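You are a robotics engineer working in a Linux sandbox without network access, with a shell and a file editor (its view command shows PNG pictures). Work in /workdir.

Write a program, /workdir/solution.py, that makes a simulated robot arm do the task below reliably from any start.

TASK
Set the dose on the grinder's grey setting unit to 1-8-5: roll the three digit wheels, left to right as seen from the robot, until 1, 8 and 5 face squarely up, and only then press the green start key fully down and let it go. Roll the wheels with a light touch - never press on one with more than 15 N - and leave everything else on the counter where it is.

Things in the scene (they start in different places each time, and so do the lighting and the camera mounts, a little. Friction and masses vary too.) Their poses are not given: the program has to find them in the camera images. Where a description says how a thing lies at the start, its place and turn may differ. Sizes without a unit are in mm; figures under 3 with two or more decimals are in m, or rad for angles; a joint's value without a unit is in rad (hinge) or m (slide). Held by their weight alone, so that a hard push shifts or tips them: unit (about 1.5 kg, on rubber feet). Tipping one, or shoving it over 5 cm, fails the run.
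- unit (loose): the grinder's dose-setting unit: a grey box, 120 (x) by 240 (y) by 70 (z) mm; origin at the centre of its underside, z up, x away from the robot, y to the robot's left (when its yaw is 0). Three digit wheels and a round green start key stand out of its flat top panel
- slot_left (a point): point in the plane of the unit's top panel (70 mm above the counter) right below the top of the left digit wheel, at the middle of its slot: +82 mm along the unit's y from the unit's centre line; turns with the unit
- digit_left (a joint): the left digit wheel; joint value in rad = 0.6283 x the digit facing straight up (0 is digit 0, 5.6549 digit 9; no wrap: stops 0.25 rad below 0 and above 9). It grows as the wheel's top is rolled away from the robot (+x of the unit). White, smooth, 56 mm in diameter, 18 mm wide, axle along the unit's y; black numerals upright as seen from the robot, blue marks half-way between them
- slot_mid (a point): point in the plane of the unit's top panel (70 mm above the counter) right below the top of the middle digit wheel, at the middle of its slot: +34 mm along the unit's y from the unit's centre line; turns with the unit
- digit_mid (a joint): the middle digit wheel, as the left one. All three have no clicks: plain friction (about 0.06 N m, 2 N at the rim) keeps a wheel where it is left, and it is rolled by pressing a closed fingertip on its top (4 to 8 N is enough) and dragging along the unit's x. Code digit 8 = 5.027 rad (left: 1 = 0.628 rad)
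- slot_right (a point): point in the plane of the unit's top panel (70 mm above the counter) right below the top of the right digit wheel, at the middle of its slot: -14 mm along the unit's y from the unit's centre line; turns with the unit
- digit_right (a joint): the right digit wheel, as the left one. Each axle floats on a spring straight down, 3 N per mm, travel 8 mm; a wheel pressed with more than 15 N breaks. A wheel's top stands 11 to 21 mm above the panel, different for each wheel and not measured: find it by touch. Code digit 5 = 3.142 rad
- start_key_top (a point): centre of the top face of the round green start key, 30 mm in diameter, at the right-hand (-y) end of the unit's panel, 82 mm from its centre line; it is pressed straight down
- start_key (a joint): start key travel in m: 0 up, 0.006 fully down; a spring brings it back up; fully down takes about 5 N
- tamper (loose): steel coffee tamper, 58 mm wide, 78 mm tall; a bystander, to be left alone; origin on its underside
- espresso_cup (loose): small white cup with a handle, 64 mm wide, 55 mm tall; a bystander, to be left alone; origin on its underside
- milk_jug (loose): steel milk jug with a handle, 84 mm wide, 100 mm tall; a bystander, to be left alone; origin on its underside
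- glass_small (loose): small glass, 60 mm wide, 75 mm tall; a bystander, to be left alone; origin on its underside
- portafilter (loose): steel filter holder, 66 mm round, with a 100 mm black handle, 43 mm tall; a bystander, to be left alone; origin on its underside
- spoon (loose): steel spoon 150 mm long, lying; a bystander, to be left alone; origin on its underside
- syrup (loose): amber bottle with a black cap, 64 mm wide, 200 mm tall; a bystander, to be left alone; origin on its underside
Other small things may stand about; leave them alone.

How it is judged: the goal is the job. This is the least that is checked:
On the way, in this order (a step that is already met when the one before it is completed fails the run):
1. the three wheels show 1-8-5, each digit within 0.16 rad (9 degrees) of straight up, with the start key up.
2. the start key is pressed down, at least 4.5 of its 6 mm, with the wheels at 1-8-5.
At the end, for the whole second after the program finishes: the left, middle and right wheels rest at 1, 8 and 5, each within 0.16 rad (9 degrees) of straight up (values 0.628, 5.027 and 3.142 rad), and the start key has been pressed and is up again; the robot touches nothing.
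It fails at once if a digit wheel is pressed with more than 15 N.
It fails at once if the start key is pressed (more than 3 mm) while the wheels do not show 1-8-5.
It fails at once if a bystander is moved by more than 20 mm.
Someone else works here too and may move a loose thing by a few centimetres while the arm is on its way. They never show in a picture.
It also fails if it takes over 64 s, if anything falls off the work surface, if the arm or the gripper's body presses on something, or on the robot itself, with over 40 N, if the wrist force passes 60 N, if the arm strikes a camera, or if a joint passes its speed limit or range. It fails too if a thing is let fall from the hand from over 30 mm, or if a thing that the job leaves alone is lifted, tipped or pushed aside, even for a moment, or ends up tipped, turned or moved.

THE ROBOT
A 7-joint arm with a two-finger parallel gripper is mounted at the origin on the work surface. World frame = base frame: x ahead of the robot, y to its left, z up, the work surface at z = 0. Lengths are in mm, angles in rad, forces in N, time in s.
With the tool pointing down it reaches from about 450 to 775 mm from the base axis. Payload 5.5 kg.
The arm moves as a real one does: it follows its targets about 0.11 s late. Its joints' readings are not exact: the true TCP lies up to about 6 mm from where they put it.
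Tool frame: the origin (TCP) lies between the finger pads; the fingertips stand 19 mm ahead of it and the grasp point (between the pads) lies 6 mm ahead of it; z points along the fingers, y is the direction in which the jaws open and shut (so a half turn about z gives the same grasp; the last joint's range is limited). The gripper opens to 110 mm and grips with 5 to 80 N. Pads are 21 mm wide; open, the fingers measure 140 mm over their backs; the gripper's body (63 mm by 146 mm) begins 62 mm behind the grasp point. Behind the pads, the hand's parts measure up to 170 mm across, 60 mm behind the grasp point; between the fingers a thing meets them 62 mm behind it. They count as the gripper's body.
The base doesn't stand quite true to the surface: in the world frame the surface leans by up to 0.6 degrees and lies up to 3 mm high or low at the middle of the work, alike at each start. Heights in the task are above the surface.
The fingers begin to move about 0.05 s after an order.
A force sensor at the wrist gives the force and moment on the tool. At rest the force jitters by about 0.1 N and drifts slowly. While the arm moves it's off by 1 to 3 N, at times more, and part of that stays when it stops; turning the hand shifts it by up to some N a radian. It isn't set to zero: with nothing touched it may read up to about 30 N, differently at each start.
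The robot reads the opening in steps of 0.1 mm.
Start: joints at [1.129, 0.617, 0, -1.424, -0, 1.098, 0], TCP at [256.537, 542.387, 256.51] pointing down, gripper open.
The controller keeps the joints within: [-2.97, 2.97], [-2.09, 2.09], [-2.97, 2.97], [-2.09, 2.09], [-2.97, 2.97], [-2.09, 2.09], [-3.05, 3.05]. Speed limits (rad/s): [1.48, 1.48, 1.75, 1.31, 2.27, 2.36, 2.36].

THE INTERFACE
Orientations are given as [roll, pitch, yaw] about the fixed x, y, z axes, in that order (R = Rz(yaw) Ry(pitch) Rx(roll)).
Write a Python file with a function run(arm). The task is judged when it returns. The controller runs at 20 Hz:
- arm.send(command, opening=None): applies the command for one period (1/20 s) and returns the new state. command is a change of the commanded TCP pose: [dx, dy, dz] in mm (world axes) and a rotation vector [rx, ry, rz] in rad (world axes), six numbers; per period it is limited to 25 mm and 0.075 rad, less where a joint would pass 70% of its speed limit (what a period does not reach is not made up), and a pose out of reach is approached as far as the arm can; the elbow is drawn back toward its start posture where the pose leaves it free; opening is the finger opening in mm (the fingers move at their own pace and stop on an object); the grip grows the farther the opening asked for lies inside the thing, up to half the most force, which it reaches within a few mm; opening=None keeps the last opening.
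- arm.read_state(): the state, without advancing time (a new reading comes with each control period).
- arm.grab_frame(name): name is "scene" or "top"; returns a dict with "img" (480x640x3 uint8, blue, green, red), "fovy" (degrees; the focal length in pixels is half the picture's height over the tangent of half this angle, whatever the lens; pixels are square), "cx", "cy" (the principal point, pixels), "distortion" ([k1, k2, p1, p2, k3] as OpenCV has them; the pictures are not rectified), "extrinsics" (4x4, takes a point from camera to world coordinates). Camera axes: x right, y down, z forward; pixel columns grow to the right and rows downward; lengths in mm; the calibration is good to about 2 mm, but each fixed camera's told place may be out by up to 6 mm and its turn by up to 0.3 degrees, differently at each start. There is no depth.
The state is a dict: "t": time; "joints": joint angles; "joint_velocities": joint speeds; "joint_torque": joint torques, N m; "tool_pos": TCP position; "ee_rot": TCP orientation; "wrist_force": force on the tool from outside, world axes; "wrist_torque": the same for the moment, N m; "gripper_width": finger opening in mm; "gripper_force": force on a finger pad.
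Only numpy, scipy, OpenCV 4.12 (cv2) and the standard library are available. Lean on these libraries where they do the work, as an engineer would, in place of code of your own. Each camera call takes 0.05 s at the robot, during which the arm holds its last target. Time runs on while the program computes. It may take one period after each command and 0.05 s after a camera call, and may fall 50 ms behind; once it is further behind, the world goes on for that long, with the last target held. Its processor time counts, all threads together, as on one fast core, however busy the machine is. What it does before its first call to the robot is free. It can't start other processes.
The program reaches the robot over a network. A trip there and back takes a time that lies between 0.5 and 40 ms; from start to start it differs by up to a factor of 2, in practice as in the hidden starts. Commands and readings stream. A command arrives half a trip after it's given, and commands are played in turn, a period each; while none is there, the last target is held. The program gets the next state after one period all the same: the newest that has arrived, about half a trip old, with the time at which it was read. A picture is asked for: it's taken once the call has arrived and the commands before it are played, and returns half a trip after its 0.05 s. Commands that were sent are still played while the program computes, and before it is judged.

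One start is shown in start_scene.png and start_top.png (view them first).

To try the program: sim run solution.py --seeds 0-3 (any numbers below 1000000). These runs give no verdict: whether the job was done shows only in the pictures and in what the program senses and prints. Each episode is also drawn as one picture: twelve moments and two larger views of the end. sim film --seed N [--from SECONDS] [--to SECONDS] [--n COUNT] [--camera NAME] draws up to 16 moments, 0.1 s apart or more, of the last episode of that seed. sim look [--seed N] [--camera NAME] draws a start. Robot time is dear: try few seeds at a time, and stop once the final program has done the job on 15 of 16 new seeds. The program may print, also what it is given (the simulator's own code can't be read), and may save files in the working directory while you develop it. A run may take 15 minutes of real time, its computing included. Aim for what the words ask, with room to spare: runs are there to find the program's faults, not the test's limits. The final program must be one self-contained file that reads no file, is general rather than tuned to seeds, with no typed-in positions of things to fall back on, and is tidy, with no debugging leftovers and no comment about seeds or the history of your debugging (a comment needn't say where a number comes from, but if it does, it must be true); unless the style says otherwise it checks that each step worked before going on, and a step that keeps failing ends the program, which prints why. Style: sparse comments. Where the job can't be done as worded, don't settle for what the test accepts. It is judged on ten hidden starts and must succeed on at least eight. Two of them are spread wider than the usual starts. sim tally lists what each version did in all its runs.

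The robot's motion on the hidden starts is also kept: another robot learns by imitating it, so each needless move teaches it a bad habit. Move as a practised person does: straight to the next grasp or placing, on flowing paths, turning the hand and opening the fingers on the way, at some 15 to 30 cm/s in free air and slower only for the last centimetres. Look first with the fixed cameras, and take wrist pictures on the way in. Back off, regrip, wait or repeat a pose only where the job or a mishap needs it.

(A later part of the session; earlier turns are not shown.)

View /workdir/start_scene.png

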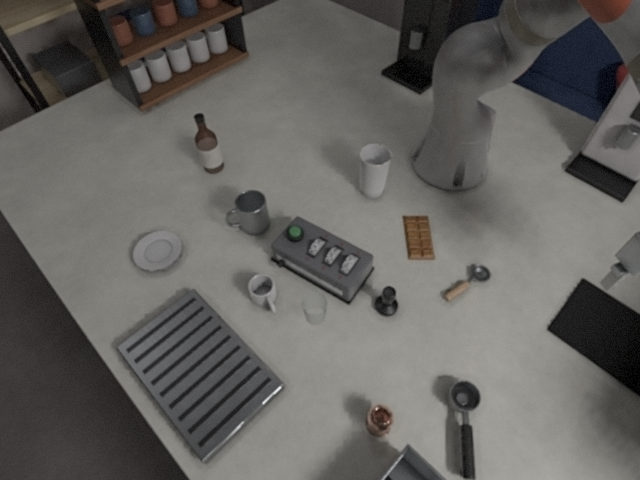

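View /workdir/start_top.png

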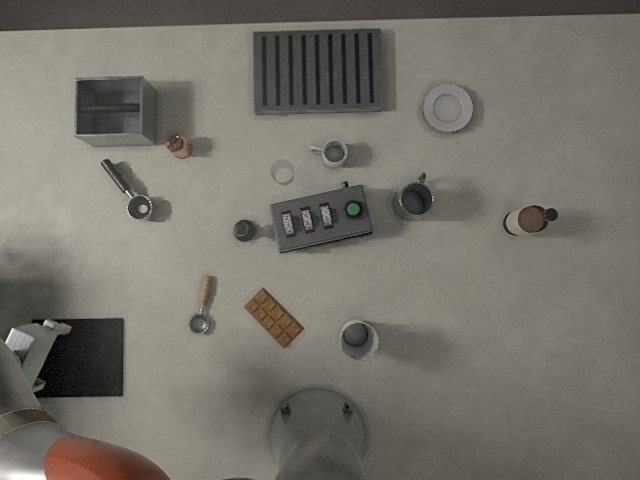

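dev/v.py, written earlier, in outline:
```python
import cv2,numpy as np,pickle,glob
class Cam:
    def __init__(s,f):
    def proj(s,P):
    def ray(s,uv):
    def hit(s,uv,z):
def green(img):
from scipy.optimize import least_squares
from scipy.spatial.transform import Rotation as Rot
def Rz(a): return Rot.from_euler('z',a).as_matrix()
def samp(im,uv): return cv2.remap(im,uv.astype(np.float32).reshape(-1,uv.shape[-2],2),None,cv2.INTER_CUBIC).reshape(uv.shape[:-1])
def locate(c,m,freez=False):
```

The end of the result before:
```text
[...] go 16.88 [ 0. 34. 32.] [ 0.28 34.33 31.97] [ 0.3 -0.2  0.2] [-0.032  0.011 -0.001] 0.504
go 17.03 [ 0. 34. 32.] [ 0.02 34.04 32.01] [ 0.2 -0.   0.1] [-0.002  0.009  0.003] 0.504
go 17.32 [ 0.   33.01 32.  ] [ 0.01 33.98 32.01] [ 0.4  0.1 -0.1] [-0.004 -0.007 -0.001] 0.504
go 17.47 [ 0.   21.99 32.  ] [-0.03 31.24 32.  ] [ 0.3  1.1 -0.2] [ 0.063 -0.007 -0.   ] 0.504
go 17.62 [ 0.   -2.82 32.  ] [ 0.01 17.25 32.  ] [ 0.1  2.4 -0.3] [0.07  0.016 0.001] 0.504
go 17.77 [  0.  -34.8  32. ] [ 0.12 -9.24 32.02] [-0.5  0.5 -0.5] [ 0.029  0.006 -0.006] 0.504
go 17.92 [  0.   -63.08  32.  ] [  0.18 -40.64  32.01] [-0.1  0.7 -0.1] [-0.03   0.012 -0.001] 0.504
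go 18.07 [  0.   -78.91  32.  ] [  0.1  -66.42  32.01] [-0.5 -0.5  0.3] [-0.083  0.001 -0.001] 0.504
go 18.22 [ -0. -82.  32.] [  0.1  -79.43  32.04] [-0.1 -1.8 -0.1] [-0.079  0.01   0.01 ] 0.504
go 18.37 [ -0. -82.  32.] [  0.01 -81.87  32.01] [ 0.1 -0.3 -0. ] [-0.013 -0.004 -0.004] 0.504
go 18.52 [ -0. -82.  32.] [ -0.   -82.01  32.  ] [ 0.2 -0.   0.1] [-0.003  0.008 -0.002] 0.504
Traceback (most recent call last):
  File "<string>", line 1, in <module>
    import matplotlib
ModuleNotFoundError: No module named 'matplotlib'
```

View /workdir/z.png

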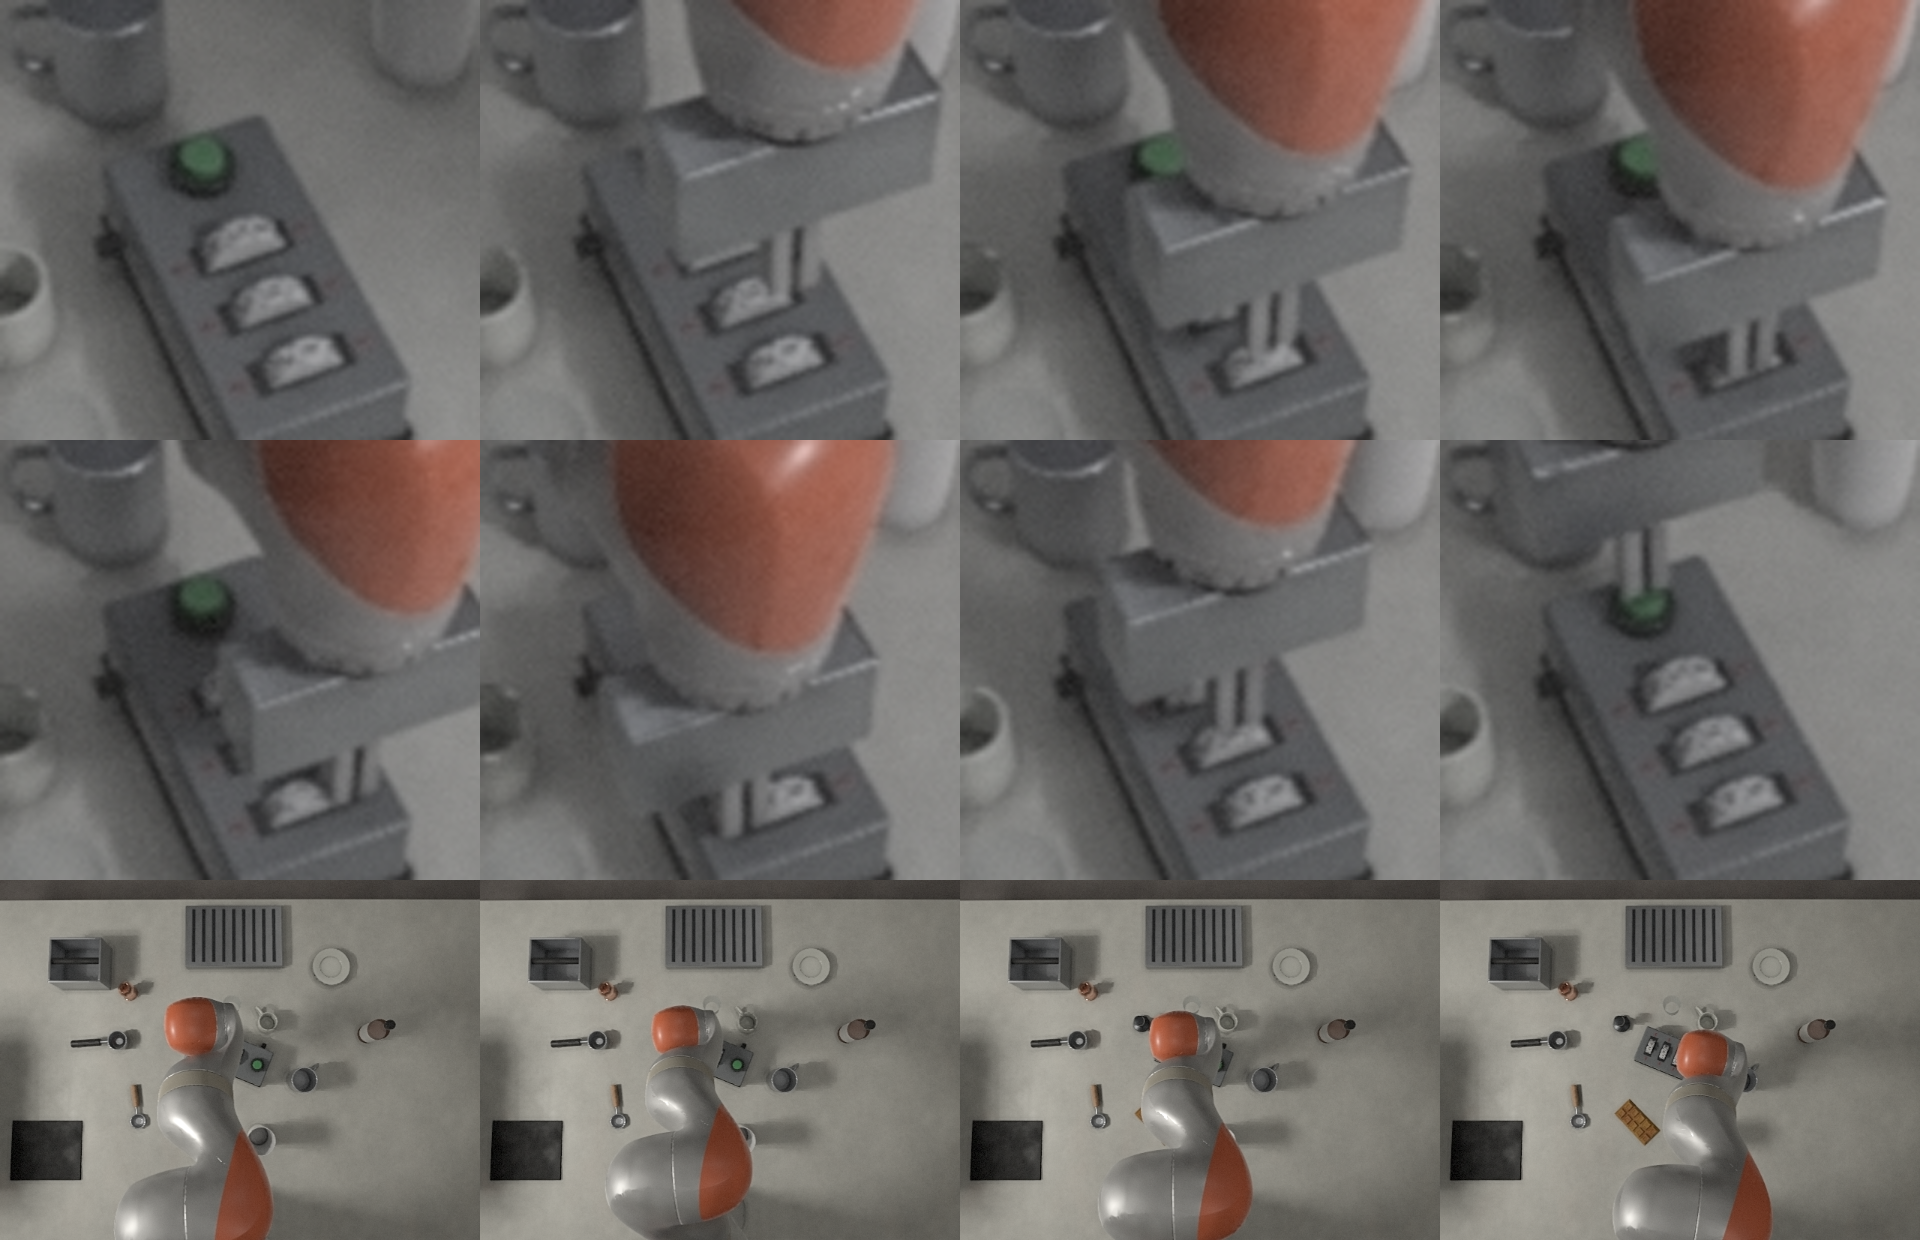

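```bash
cd /workdir; cat > dev/vision.py <<'E'
"""Set the grinder's digit wheels to 1-8-5, then press its start key.

Unit frame: origin in the middle of the top panel, axes as the unit's. Lengths in mm.
"""
import cv2
import numpy as np
from scipy.optimize import approx_fprime, least_squares
from scipy.spatial.transform import Rotation

cv2.setNumThreads(1)

CODE = (1, 8, 5)
NAMES = ("left", "middle", "right")
PITCH = 2 * np.pi / 10
RADIUS, HALF_WIDTH = 28.0, 9.0
PANEL_Z = 70.0
WHEEL_Y = (82.0, 34.0, -14.0)
KEY = np.array([0.0, -82.0, 17.0])
SLOT = (33.0, 13.0)
MARKS = np.array([[x, y, 0.0] for y in WHEEL_Y for x in (-42.0, 42.0)])  # red, at the slots' ends
OPTICS = {"top": (0.38, 0.3), "scene": (0.9, 1.0)}  # blur in pixels, sharpening


class Failure(Exception):
    pass


def wrap(angle):
    return (angle + np.pi) % (2 * np.pi) - np.pi


class Pose:
    """Place and yaw of the unit."""

    def __init__(self, x, y, yaw):
        self.flat = np.array([x, y, yaw], float)
        self.origin = np.array([x, y, PANEL_Z])
        self.yaw = yaw
        self.axes = Rotation.from_euler("z", yaw).as_matrix()

    def to_world(self, points):
        return np.asarray(points) @ self.axes.T + self.origin

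    def to_unit(self, points):
        return (np.asarray(points) - self.origin) @ self.axes


class View:
    """A picture with its calibration."""

    def __init__(self, name, frame):
        self.name, self.img = name, frame["img"]
        self.focal = self.img.shape[0] / 2 / np.tan(np.radians(frame["fovy"]) / 2)
        self.matrix = np.array([[self.focal, 0, frame["cx"]], [0, self.focal, frame["cy"]], [0, 0, 1]])
        self.distortion = np.array(frame["distortion"], float)
        extrinsics = np.array(frame["extrinsics"], float)
        self.axes, self.eye = extrinsics[:3, :3], extrinsics[:3, 3]

    def project(self, points):
        local = (points - self.eye) @ self.axes
        pixels, _ = cv2.projectPoints(local, np.zeros(3), np.zeros(3), self.matrix, self.distortion)
        return pixels.reshape(-1, 2)

    def rays(self, pixels):
        flat = cv2.undistortPoints(pixels.reshape(-1, 1, 2), self.matrix, self.distortion)
        flat = flat.reshape(pixels.shape)
        return flat @ self.axes[:, :2].T + self.axes[:, 2]

    def plan(self, corner, shape, cell, z):
        """The level plane at height z as a map: rows along x, columns along y."""
        plane = np.column_stack([[0, cell, 0], [cell, 0, 0], np.r_[corner, z] - self.eye])
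        maps = cv2.initUndistortRectifyMap(self.matrix, self.distortion, np.eye(3),
                                           np.linalg.inv(self.axes.T @ plane), shape[::-1], cv2.CV_32FC1)
        return cv2.remap(self.img, *maps, cv2.INTER_CUBIC, borderMode=cv2.BORDER_REPLICATE).astype(np.float32)


def locate(view, centre, reach, yaws, visible):
    """The unit's pose from its red marks and green key, or None.

    `visible` tells which of the six marks the hand leaves in sight.
    """
    cell, border = 2.0, 60
    span = int(reach / cell)
    size = 2 * (span + border) + 1
    corner = np.asarray(centre) - cell * (span + border)

    panel = view.plan(corner, (size, size), cell, PANEL_Z)
    red = panel @ np.float32([-0.5, -0.5, 1])
    red = cv2.GaussianBlur(red, (0, 0), 1.4) - cv2.GaussianBlur(red, (0, 0), 4)
    red /= 1.48 * np.median(np.abs(red[::3, ::3])) + 1e-3
    green = view.plan(corner, (size, size), cell, PANEL_Z + KEY[2])
    green = cv2.GaussianBlur(green[..., 1] - np.maximum(green[..., 0], green[..., 2]), (0, 0), 3)
    layers = [np.tanh(red / 10)] * int(visible.sum()) + [1.5 * np.tanh(green / 20)]
    features = np.vstack([MARKS[visible], KEY])

    best = -np.inf
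    for yaw in yaws:
        offsets = np.round((features @ Pose(0, 0, yaw).axes.T)[:, :2] / cell).astype(int) + border
        score = sum(layer[i:i + 2 * span + 1, j:j + 2 * span + 1] for layer, (i, j) in zip(layers, offsets))
        if score.max() > best:
            best = score.max()
            spots = offsets[:-1] + np.unravel_index(score.argmax(), score.shape)

    known, seen = [], []
    for mark, (i, j) in zip(MARKS[visible], spots):
        window = red[i - 3:i + 4, j - 3:j + 4]
        if window.max() > 4:
            m = cv2.moments(np.maximum(window - window.max() / 2, 0))
            known.append(complex(*mark[:2]))
            seen.append(complex(*corner + cell * np.array([i - 3 + m["m01"] / m["m00"], j - 3 + m["m10"] / m["m00"]])))
    if len(seen) < max(2, visible.sum() - 1):
        return None
    known, seen = np.array(known), np.array(seen)
    yaw = np.angle(np.vdot(known - known.mean(), seen - seen.mean()))
    origins = seen - known * np.exp(1j * yaw)
    if origins.std() > 2:
        return None
    return Pose(origins.mean().real, origins.mean().imag, yaw)


def rim_print(bar=(2.6, 0.6, 4.7), stem=(0.35, 2.3, 2.6, 2.4), tick=(0.6, 2.0, 7.0)):
    """Ink on the unrolled rim: seven-segment numerals with ticks between them."""
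    along, across = np.mgrid[-15:15, -15:16] * (PITCH * RADIUS / 30)

    def box(half_along, half_across, at_along, at_across):
        return (np.clip(half_along + 0.5 - np.abs(along - at_along), 0, 1)
                * np.clip(half_across + 0.5 - np.abs(across - at_across), 0, 1))

    segments = {s: box(bar[1], bar[0], k * bar[2], 0) for s, k in zip("agd", (-1, 0, 1))}
    for s, down, right in (("f", -1, -1), ("b", -1, 1), ("e", 1, -1), ("c", 1, 1)):
        segments[s] = box(stem[1], stem[0], down * stem[3], right * stem[2])
    ticks = sum(box(tick[0], tick[1], k * PITCH * RADIUS / 2, side * tick[2]) for k in (-1, 1) for side in (-1, 1))
    numerals = "abcdef bc abged abgcd fgbc afgcd afgedc abc abcdefg abcdfg".split()
    ink = np.vstack([np.minimum(ticks + sum(segments[s] for s in numeral), 1) for numeral in numerals])
    return np.roll(ink, -15, axis=0).astype(np.float32)


INK = rim_print()
ANGLES = np.linspace(0, 2 * np.pi, 120, endpoint=False)


class WheelPicture:
    """Reads a wheel by matching a ray-traced model: a numeral is only about five pixels tall.

    A shape is (x offset, y offset, height of the wheel's top, blur).
    """
    FINE = 3

    def __init__(self, view, pose, index):
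        slot = np.array([0, WHEEL_Y[index], 0])
        hull = [[x, y, 0] for x in (-36, 36) for y in (-15, 15)]
        hull += [[x, y, z] for x, z in ((-20, 12), (0, 21), (20, 12)) for y in (-10, 10)]
        outline = view.project(pose.to_world(slot + hull))
        low, high = outline.min(0).astype(int) - 2, outline.max(0).astype(int) + 4
        grey = view.img[low[1]:high[1], low[0]:high[0]] @ np.array([0.114, 0.587, 0.299])
        polygon = cv2.convexHull(np.round(16 * (outline - low)).astype(np.int32))
        self.mask = cv2.fillConvexPoly(np.zeros(grey.shape, np.uint8), polygon, 1, shift=4) > 0
        self.grey = grey[self.mask]

        ticks = [a + (np.arange((b - a) * self.FINE) + 0.5) / self.FINE - 0.5 for a, b in zip(low, high)]
        rays = view.rays(np.stack(np.meshgrid(*ticks), -1)) @ pose.axes
        eye = pose.to_unit(view.eye) - slot
        self.slope = [(rays[..., k] / rays[..., 2]).astype(np.float32) for k in (0, 1)]
        self.foot = [np.float32(eye[k]) - self.slope[k] * np.float32(eye[2]) for k in (0, 1)]
        self.near_side = float(np.sign(eye[1]))
        self.softness = float(np.linalg.norm(eye) / view.focal / self.FINE)
        self.blur, self.sharpening = OPTICS[view.name]

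    def trace(self, shape):
        """Cover of rim, flank and slot for each ray, and where it meets the rim."""
        def inside(margin):
            return np.clip(margin / self.softness + 0.5, 0, 1)

        dx, dy, height = map(float, shape[:3])
        (a, b), axle = self.slope, height - RADIUS
        x, y = self.foot[0] - dx, self.foot[1] - dy
        miss, norm = x + a * axle, 1 + a * a
        chord = np.sqrt(np.maximum(norm * RADIUS ** 2 - miss ** 2, 0))
        enter, leave = (chord - a * miss) / norm, (-chord - a * miss) / norm
        across = y + b * (enter + axle)
        wheel = inside(0.7 * (enter + axle)) * inside(RADIUS - np.abs(miss) / np.sqrt(norm))
        rim = wheel * inside(HALF_WIDTH - np.abs(across))
        flank = (wheel * inside(self.near_side * across - HALF_WIDTH)
                 * inside(HALF_WIDTH - self.near_side * (y + b * np.maximum(leave + axle, 0))))
        slot = inside(SLOT[0] - np.abs(x)) * inside(SLOT[1] - np.abs(y)) * (1 - rim - flank)
        return rim, flank, slot, np.arctan2(miss + a * enter, enter), across

    def expose(self, layers, blur):
        stack = cv2.GaussianBlur(cv2.merge(layers), (0, 0), max(blur, 0.15) * self.FINE)
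        stack = cv2.resize(stack, self.mask.shape[::-1], interpolation=cv2.INTER_AREA)
        stack += self.sharpening * (stack - cv2.GaussianBlur(stack, (0, 0), 1))
        return stack[self.mask].astype(float)

    @staticmethod
    def ink(angle, bearing, across):
        row = (float(angle) - bearing) / (2 * np.pi) % 1 * len(INK)
        column = 15 - across * (30 / PITCH / RADIUS)
        return cv2.remap(INK, column, row, cv2.INTER_LINEAR, borderMode=cv2.BORDER_WRAP)

    def shade(self, shape, angle=None):
        """The model's layers, and their brightnesses that best explain the picture."""
        rim, flank, slot, bearing, across = self.trace(shape)
        panel = 1 - rim - flank - slot
        white = rim if angle is None else rim * (1 - self.ink(angle, bearing, across))
        layers = self.expose([panel, panel * (across > 0), slot, flank, white + flank, white * bearing,
                              white * bearing * bearing, white * bearing * bearing * bearing], shape[3])
        ridge = np.diag([1e-4, 0.3, 1e-4, 1, 1e-4, 0.01, 0.01, 0.02])
        return layers, np.linalg.solve(layers.T @ layers + ridge, layers.T @ self.grey)

    def fit(self, shape, height_spread, angle=None):
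        """Refined shape, followed by the refined angle if one is given."""
        start = np.array(shape if angle is None else [*shape, angle], float)
        steps = np.array([0.15, 0.15, 0.3, 0.02, 0.01])[:len(start)]
        spread = np.array([1.5, 1.5, height_spread, 0.15, 0.3])[:len(start)]

        def misfit(p):
            layers, brightness = self.shade(p[:4], *p[4:])
            return np.r_[(self.grey - layers @ brightness) / 10, (p - start) / spread]

        return least_squares(misfit, start, lambda p: approx_fprime(p, misfit, steps), x_scale=steps, max_nfev=3).x

    def likelihood(self, shape):
        """Log likelihood of each of ANGLES against a blank rim."""
        rim, _, _, bearing, across = self.trace(shape)
        layers, brightness = self.shade(shape)
        lit = rim * np.polyval(brightness[:3:-1].astype(np.float32), bearing)
        prints = self.expose([-lit * self.ink(angle, bearing, across) for angle in ANGLES], shape[3])
        basis = np.linalg.qr(layers)[0]
        prints, grey = (v - basis @ (basis.T @ v) for v in (prints, self.grey))
        match = grey @ prints / (np.linalg.norm(prints, axis=0) * np.linalg.norm(grey) + 1e-9)
        return -len(grey) / 2 * np.log(1 - np.maximum(match, 0) ** 2)
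E
cat > dev/tune.py <<'E'
import sys;sys.path.insert(0,'dev')
import vision as V,pickle,numpy as np,cv2,time
from v import nominal
np.set_printoptions(suppress=True,precision=3,linewidth=160)
from scipy.optimize import least_squares
N=nominal();D=pickle.load(open('data/looks.pkl','rb'));T,X,I=pickle.load(open('data/em.pkl','rb'))
Ps={'top':[],'scene':[]}
for j in range(240):
    i,k=divmod(j,3)
    for n in N:
        m,p=D[i][n];E=N[n]['extrinsics'].copy();E[2,3]+=70-p[2];v=V.View(n,dict(N[n],img=m.astype(np.uint8),extrinsics=E))
        P=V.WheelPicture(v,V.Pose(p[0],p[1],p[3]),k);x=X[j][n];Ps[n].append([P,np.r_[x[:2],np.clip(X[j]['scene'][2],11,21),P.blur,x[3]]])
q=np.array([2.6,.6,4.7,.35,2.3,2.6,2.4,.6,2,7])
def setq(q):V.INK=V.rim_print(q[:3],q[3:7],q[7:])
def res(q,ns=('top','scene')):
    setq(q);o=[]
    for n in ns:
      for P,x in Ps[n]:
        L,b=P.shade(x[:4],x[4]);o.append((P.grey-L@b)/(10 if n=='top' else 5))
    return np.concatenate(o)
for it in range(3):
    t=time.time()
    for n in N:
        for a in Ps[n]:a[1]=a[0].fit(a[1][:4],.3 if n=='top' else 2,a[1][4])
    print('fit ms',(time.time()-t)/480*1000,[np.mean([a[1] for a in Ps[n]],0) for n in N])
    s=least_squares(res,q,diff_step=.03,max_nfev=5);q=s.x;print(q,[res(q,(n,)).std() for n in N])
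d=np.array([a[1][4]-b[1][4] for a,b in zip(*Ps.values())]);print(d.mean(),d.std(),np.abs(d).max())
E
export OMP_NUM_THREADS=1 OPENBLAS_NUM_THREADS=1; time python3 dev/tune.py
```

```text
fit ms 16.23373379309972 [array([ 0.129,  0.105, 15.141,  0.418,  2.989]), array([-0.252, -0.375, 15.139,  0.95 ,  2.999])]
[3.201 0.46  4.758 0.269 2.84  3.037 2.633 0.594 1.937 6.858] [np.float64(1.126801531507038), np.float64(1.0447998368891882)]
fit ms 14.975306888421377 [array([ 0.145,  0.132, 15.15 ,  0.404,  2.988]), array([-0.27 , -0.373, 15.094,  0.925,  2.999])]
[3.232 0.437 4.748 0.265 2.848 3.05  2.626 0.57  1.908 6.829] [np.float64(1.1212978758383114), np.float64(1.0353321913344895)]
fit ms 10.993176201979319 [array([ 0.148,  0.136, 15.179,  0.398,  2.988]), array([-0.278, -0.381, 15.075,  0.92 ,  2.999])]
[3.229 0.433 4.747 0.262 2.847 3.052 2.625 0.569 1.886 6.823] [np.float64(1.1196757287565424), np.float64(1.0338814564660124)]
-0.01126924391328808 0.021863708168879302 0.09012257130905432

real	1m13.682s
user	1m12.200s
sys	0m1.256s
```

```bash
cd /workdir; python3 - <<'E'
s=open('dev/vision.py').read()
s=s.replace("def rim_print(bar=(2.6, 0.6, 4.7), stem=(0.35, 2.3, 2.6, 2.4), tick=(0.6, 2.0, 7.0)):","def rim_print():")
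s=s.replace("box(bar[1], bar[0], k * bar[2], 0)","box(0.43, 3.2, 4.75 * k, 0)").replace("box(stem[1], stem[0], down * stem[3], right * stem[2])","box(2.85, 0.26, 2.6 * down, 3.05 * right)").replace("box(tick[0], tick[1], k * PITCH * RADIUS / 2, side * tick[2])","box(0.57, 1.9, k * PITCH * RADIUS / 2, 6.8 * side)")
s=s.replace('''# blur in pixels, sharpening
''','''# blur in pixels, sharpening

PERIOD = 0.05
TIP = 19.0  # fingertips ahead of the TCP
FLAT = 14.5  # half the length of the closed fingertips' flat end
SPRING = 3.0  # N/mm under each axle
PRESS = 6.5  # N on a wheel while rolling it
SWING = 0.97  # rad a stroke rolls to either side of the wheel's top
TOLERANCE = 0.08
DEADLINE = 58.0
''')
s+='''

def best_angle(likelihood):
    """The likeliest wheel angle, and its lead over any other digit."""
    angle = ANGLES[likelihood.argmax()]
    lead = likelihood.max() - likelihood[np.abs(wrap(ANGLES - angle)) > PITCH / 2].max()
    return (angle + PITCH / 2) % (2 * np.pi) - PITCH / 2, lead


class Wheel:
    """What is known of one wheel; first read from both cameras."""

    def __init__(self, index, sights):
        self.index, self.name, self.y = index, NAMES[index], WHEEL_Y[index]
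        self.goal = CODE[index] * PITCH
        scene, top = (WheelPicture(*sights[name], index) for name in ("scene", "top"))
        scene_shape = scene.fit([0, 0, 16, scene.blur], 6)
        top_shape = top.fit([0, 0, scene_shape[2], top.blur], 0.3)
        angle, self.lead = best_angle(scene.likelihood(scene_shape) + top.likelihood(top_shape))
        *scene_shape, scene_angle = scene.fit(scene_shape, 3, angle)
        self.angle = 0.4 * scene_angle + 0.6 * top.fit(top_shape, 0.3, angle)[4]
        self.height, self.blur = np.clip(scene_shape[2], 11, 21), scene_shape[3]

    def is_set(self):
        return abs(self.goal - self.angle) < TOLERANCE

    def reread(self, view, pose):
        """Measure the angle anew; False if the picture is too unclear."""
        picture = WheelPicture(view, pose, self.index)
        shape = picture.fit([0, 0, self.height, self.blur], 0.5)
        likelihood = picture.likelihood(shape)
        expected = np.abs(wrap(ANGLES - self.angle)) < PITCH / 2
        angle, lead = best_angle(likelihood + min(self.lead, 12) * expected)
        if likelihood.max() < 15 or lead < 5:
            return False
        self.angle, self.lead = picture.fit(shape, 0.5, angle)[4], lead
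        return True


def drop(offset):
    """How far the fingertip lies below a wheel's top, touching it at this offset from the axle."""
    overhang = np.clip(np.abs(offset) - FLAT, 0, 0.8 * RADIUS)
    return RADIUS - np.sqrt(RADIUS ** 2 - overhang ** 2)


def rolled(offset):
    """Wheel turn from offset zero: the tip's flat end rolls on the rim, then its edge rides round."""
    flat = np.clip(offset, -FLAT, FLAT)
    return flat / RADIUS + np.arcsin(np.clip((offset - flat) / RADIUS, -0.8, 0.8))


def offset_for(turn):
    flat = np.clip(turn * RADIUS, -FLAT, FLAT)
    return flat + RADIUS * np.sin(turn - flat / RADIUS)


def ease(u):
    u = np.clip(u, 0, 1)
    return u * u * (3 - 2 * u)


def ticks(duration):
    return np.arange(1, np.ceil(duration / PERIOD) + 1) * PERIOD


class Job:
    AXLES = np.arange(-14, 14.1, 0.25)  # where the axles may lie along x, as the arm measures it

    def __init__(self, arm):
        self.arm = arm
        self.state = arm.read_state()
        self.target = np.array(self.state["tool_pos"]) - [0, 0, TIP]
        self.attitude = Rotation.from_euler("xyz", self.state["ee_rot"])
        self.tare = 0.0
        self.axle_cost = (self.AXLES / 5) ** 2 / 2
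        self.panel_z = None  # by touch

    # Motion

    def send(self, tip, attitude=None):
        turn = np.zeros(3)
        if attitude is not None:
            turn, self.attitude = (attitude * self.attitude.inv()).as_rotvec(), attitude
        self.state = self.arm.send([*(tip - self.target), *turn], opening=0)
        self.target = np.array(tip)

    def step(self, point):
        self.send(self.pose.to_world(point))

    def aim(self):
        return self.pose.to_unit(self.target)

    def tip(self):
        return self.pose.to_unit(np.array(self.state["tool_pos"]) - [0, 0, TIP])

    def force(self):
        return self.state["wrist_force"][2] - self.tare

    def facing(self):
        """Pointing down, with the two closed fingertips in line along the unit's x."""
        return Rotation.from_euler("xyz", [np.pi, 0, self.pose.yaw - np.pi / 2])

    def hop(self, goal, over):
        """Up, across at height `over` or more, and down, blended into one arc."""
        start, goal = self.aim(), np.array(goal, float)
        over = max(over, start[2], goal[2])
        up, down = (0.12 + 0.07 * np.sqrt(over - z) if over > z else 0.0 for z in (start[2], goal[2]))
        across = 0.2 + 0.055 * np.sqrt(np.linalg.norm((goal - start)[:2]))
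        total = 0.6 * up + across + 0.5 * down
        attitude = self.attitude
        turn = (self.facing() * attitude.inv()).as_rotvec()
        total = max(total, up, down)
        for t in ticks(total):
            u = ease((t - 0.6 * up) / across)
            point = start + (goal - start) * u
            point[2] = (start[2] + (over - start[2]) * ease(t / (up + 1e-6))
                        + (goal[2] - over) * ease((t - total + down) / (down + 1e-6)))
            self.send(self.pose.to_world(point), Rotation.from_rotvec(turn * u) * attitude)

    def approach(self, goal):
        """One sweep over the clutter and down to a point of the unit, with a fresh look on the way."""
        start, attitude, planned = self.target, self.attitude, self.pose
        end = planned.to_world(goal)
        high = np.r_[end[:2], start[2]]
        controls = np.array([start, start + 0.4 * (high - start), high, end])
        duration = 0.9 + np.linalg.norm(end - start) / 230
        turn = (self.facing() * attitude.inv()).as_rotvec()
        look_at, shift, twist = duration - 0.75, np.zeros(3), 0.0
        looked = False
        for t in ticks(duration):
            u, late = ease(t / duration), ease((t - look_at) / 0.7)
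            point = np.array([(1 - u) ** 3, 3 * u * (1 - u) ** 2, 3 * u * u * (1 - u), u ** 3]) @ controls
            self.send(point + shift * late,
                      Rotation.from_rotvec(turn * ease(t / look_at) + [0, 0, twist * late]) * attitude)
            if t >= look_at and not looked:
                looked = True
                self.follow_unit(self.look("scene"))
                shift, twist = self.pose.to_world(goal) - end, self.pose.yaw - planned.yaw

    def settle(self):
        """Come to rest and zero the force."""
        readings = []
        for _ in range(3):
            self.send(self.target)
            readings.append(self.state["wrist_force"][2])
        self.tare = np.mean(readings[1:])

    def touch(self, floor, what):
        """Sink until the fingertip bears on something; returns that surface's unloaded height."""
        point = self.aim()
        while self.force() < 1.8:
            if point[2] < floor:
                self.hop(point + [0, 0, 40], 0)
                raise Failure(f"did not feel the {what} where it should be")
            point[2] -= 0.9
            self.step(point)
        return self.tip()[2] + self.force() / SPRING

    # Sight

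    def look(self, name):
        return View(name, self.arm.grab_frame(name))

    def survey(self):
        for _ in range(3):
            sights = {}
            centre, reach, yaws = (560, 0), 280, np.arange(-1.3, 1.3, 0.035)
            for name in ("top", "scene"):
                view = self.look(name)
                pose = locate(view, centre, reach, yaws, np.ones(6, bool))
                if pose is None:
                    break
                sights[name] = view, pose
                centre, reach, yaws = pose.origin[:2], 40, pose.yaw + np.array([-0.02, 0, 0.02])
            else:
                self.seen = sights["scene"][1]
                self.pose = Pose(*(0.6 * sights["top"][1].flat + 0.4 * self.seen.flat))
                self.wheels = [Wheel(index, sights) for index in range(3)]
                return
        raise Failure("could not find the unit in both cameras")

    def in_sight(self, view, points):
        """Which points of the unit the hand does not hide."""
        points = self.pose.to_world(points)
        heights = np.arange(0, 420, 6.0)[:, None, None]
        lines = points + (view.eye - points) * heights / (view.eye[2] - points[:, 2:])
        x, y, z = np.abs((lines - self.target) @ self.pose.axes).transpose(2, 0, 1)
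        fingers = (x < 20) & (y < 15) & (z < 80)
        body = (x < 80) & (y < 37) & (z > 70) & (z < 150)
        wrist = np.hypot(x, y) < np.where(z > 220, 85, 60) * (z > 140)
        return ~((fingers | body | wrist) & (lines[..., 2] > self.target[2] - 4)).any(0)

    def follow_unit(self, view):
        """Check where the unit stands, and follow it if it was moved; False if that can't be told."""
        visible = self.in_sight(view, MARKS)
        if visible.sum() < 2:
            return False
        reach, swing = (80, 0.4) if visible.sum() > 3 else (6, 0.01)
        found = locate(view, self.seen.origin[:2], reach, self.seen.yaw + np.arange(-swing, swing, 0.02), visible)
        if found is None:
            return False
        if np.abs(found.to_world(MARKS[visible]) - self.seen.to_world(MARKS[visible])).max() > 2.5:
            if visible.sum() <= 3:
                return False
            self.pose, self.seen = Pose(*(self.pose.flat + found.flat - self.seen.flat)), found
        return True

    def inspect(self, wheels):
        """From rest: True if the unit is found and these wheels could be read."""
        self.settle()
        view = self.look("scene")
        if not self.follow_unit(view):
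            return False
        for wheel in wheels:
            rim = [[x, wheel.y + y, wheel.height - dz] for x, dz in ((-14, 4), (14, 4)) for y in (-7, 7)]
            if not (self.in_sight(view, rim).all() and wheel.reread(view, self.seen)):
                return False
        return True

    def check(self, wheels):
        """Inspect from here; only if that fails, take the hand out of the camera's way."""
        for x, z in ((-60, 90), (-90, 140), (None, None)):
            if self.inspect(wheels):
                return
            if x is None:
                raise Failure("cannot see the unit's marks and wheels clearly")
            self.hop([x, self.aim()[1] - 20, z], 0)

    # Wheels and key

    def axle(self):
        """Likeliest x of the axles, and its spread."""
        weight = np.exp(self.axle_cost.min() - self.axle_cost)
        mean = np.average(self.AXLES, weights=weight)
        return mean, np.sqrt(np.average((self.AXLES - mean) ** 2, weights=weight))

    def next_stroke(self, wheel):
        """Where the next stroke lands (x, expected z), and the turn it is to make."""
        axle, spread = self.axle()
        left = wheel.goal - wheel.angle
        lead_in = SWING if spread < 2 else 0.6
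        count = 1 + np.ceil(max(abs(left) - lead_in - SWING, 0) / (2 * SWING))
        turn = min(abs(left) / count if spread < 2 else abs(left), lead_in + SWING)
        if count > 1:
            turn = min(turn, abs(left) - 0.5)
        before = turn / 2 if spread < 2 else np.clip(turn - SWING, min(turn / 2, 0.2), lead_in)
        offset = offset_for(-np.sign(left) * before)
        return axle + offset, self.top(wheel) - drop(offset), np.sign(left) * turn

    def top(self, wheel):
        return wheel.height + (self.panel_z or 0.0)

    def safe_height(self):
        return max(self.top(wheel) for wheel in self.wheels) + (13 if self.panel_z is None else 7)

    def ready_point(self, wheel):
        """Where the hand waits for the job on this wheel, or for the key."""
        if wheel is None:
            return np.array([self.axle()[0], KEY[1], KEY[2] + (self.panel_z or 0.0) + 10])
        x, z, _ = self.next_stroke(wheel)
        return np.array([x, wheel.y, z + (13 if self.panel_z is None else 6)])

    def go_to(self, point):
        if np.linalg.norm(point - self.aim()) > 2:
            self.hop(point, self.safe_height())

    def stroke(self, wheel, turn):
        """Press on the rim and drag, following the wheel's outline by feel."""
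        x_start = self.aim()[0]
        surface = self.touch(self.aim()[2] - 28, f"{wheel.name} wheel")
        prior, unsure = self.axle_cost, self.axle()[1] > 2
        duration = 0.25 + abs(turn) * RADIUS / (28 if unsure else 45)
        places, surfaces = [x_start], [surface]
        for t in ticks(0.15 + duration + 0.1):
            tops = np.array(surfaces) + drop(np.array(places) - self.AXLES[:, None])
            self.axle_cost = prior + tops.var(axis=1) * len(places) / (2 * 0.4 ** 2)
            axle = self.axle()[0]
            top = np.mean(surfaces[-3:] + drop(np.array(places[-3:]) - axle))
            start = rolled(x_start - axle)
            end = np.clip(start + turn, -SWING - 0.1, SWING + 0.1)
            offset = offset_for(start + (end - start) * ease((t - 0.15) / duration))
            self.step([axle + offset, wheel.y, top - drop(offset) - PRESS / SPRING - 0.2])
            places.append(self.tip()[0])
            surfaces.append(self.tip()[2] + self.force() / SPRING)
            if self.force() > 12:
                end = rolled(places[-1] - axle)
                break
        wheel.angle += end - start
        return top

    def roll(self, wheel):
        for _ in range(4):
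            top = self.stroke(wheel, self.next_stroke(wheel)[2])
            self.panel_z = top - wheel.height
            if abs(wheel.goal - wheel.angle) < TOLERANCE / 2:
                return
            x, z, _ = self.next_stroke(wheel)
            self.hop([x, wheel.y, z + 1.5], top + 4)
        raise Failure(f"the {wheel.name} wheel does not follow the fingertip")

    def press_key(self):
        """Push until the key is felt to bottom out, then let it go."""
        surface = self.touch(self.aim()[2] - 20, "start key")
        point = self.aim()
        while self.force() < 9 and point[2] > surface - 11:
            point[2] -= 0.45
            self.step(point)
        for _ in range(2):
            self.step(point)
        force, travel = self.force(), surface - self.tip()[2]
        self.hop(point + [0, 0, 45], 0)
        if force < 6 or travel < 3.5:
            raise Failure(f"the start key did not go fully down ({travel:.1f} mm, {force:.1f} N)")

    def pending(self):
        return next((wheel for wheel in self.wheels if not wheel.is_set()), None)

    def run(self):
        self.survey()
        self.approach(self.ready_point(self.pending()))
        unchecked, tries = [], [0, 0, 0]
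        while True:
            self.check(self.wheels if self.pending() is None else unchecked)
            wheel = self.pending()
            self.go_to(self.ready_point(wheel))
            if wheel is None:
                break
            tries[wheel.index] += 1
            if tries[wheel.index] > 4 or self.state["t"] > DEADLINE - 8:
                raise Failure(f"could not set the {wheel.name} wheel; it reads {wheel.angle / PITCH:.2f}")
            self.roll(wheel)
            unchecked = [wheel]
            self.go_to(self.ready_point(self.pending()))
        self.press_key()
        print("Started with the wheels reading", " ".join(f"{wheel.angle / PITCH:.2f}" for wheel in self.wheels))


def run(arm):
    try:
        Job(arm).run()
    except Failure as failure:
        print("Stopped:", failure)
'''
open('solution.py','w').write(s)
E
cat > dev/off.py <<'E'
import sys;sys.path[:0]=['dev','.']
import solution as V,pickle,numpy as np,cv2,time
from v import nominal
np.set_printoptions(suppress=True,precision=3,linewidth=160)
N=nominal();D=pickle.load(open('data/looks.pkl','rb'));T,X,I=pickle.load(open('data/em.pkl','rb'))
class A:
    def __init__(s,d):s.d=d
    def read_state(s):return dict(tool_pos=[0,0,0],ee_rot=[0,0,0])
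    def grab_frame(s,n):
        m,p=s.d[n];E=N[n]['extrinsics'].copy();E[2,3]+=70-p[2];q=s.d['top'][1];R=V.Pose(0,0,q[3]-p[3]).axes
        E[:3,:3]=R@E[:3,:3];E[:3,3]=R@(E[:3,3]-[p[0],p[1],0])+[q[0],q[1],0];return dict(N[n],img=m.astype(np.uint8),extrinsics=E)
o=[];tt=[]
for i,d in enumerate(D):
    a=A(d);J=V.Job(a);t=time.time()
    try:J.survey()
    except V.Failure as e:print(i,e);continue
    tt.append(time.time()-t)
    v=V.View('scene',a.grab_frame('scene'))
    for w in J.wheels:
        x=X[3*i+w.index];r=[w.angle-x['top'][3],w.lead,w.height-x['scene'][2],*(J.pose.flat-d['top'][1][[0,1,3]])];a0=w.angle;t=time.time();ok=w.reread(v,J.seen);o.append(r+[ok,w.angle-a0,w.lead,time.time()-t])
print(np.percentile(np.array(o,float),[0,1,5,50,95,99,100],axis=0),np.mean(tt))
E
export OMP_NUM_THREADS=1 OPENBLAS_NUM_THREADS=1; python3 dev/off.py
```

```text
13 could not find the unit in both cameras
[[ -0.023   0.026  -1.362  -0.343  -0.736  -0.003   0.     -0.033   0.026   0.035]
 [ -0.021   5.72   -0.695  -0.339  -0.656  -0.002   0.     -0.026   7.492   0.038]
 [ -0.011  18.438  -0.298  -0.23   -0.446  -0.002   1.     -0.015  13.288   0.045]
 [  0.008  47.156   0.095  -0.024  -0.087  -0.      1.      0.008  33.946   0.063]
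 [  0.038  81.184   0.747   0.159   0.078   0.001   1.      0.035  63.383   0.076]
 [  0.108  98.271   1.513   0.299   0.145   0.001   1.      0.049  81.329   0.102]
 [  2.504 114.202   2.827   0.326   0.149   0.001   1.      3.775  90.823   0.124]] 0.3680234136460703
```

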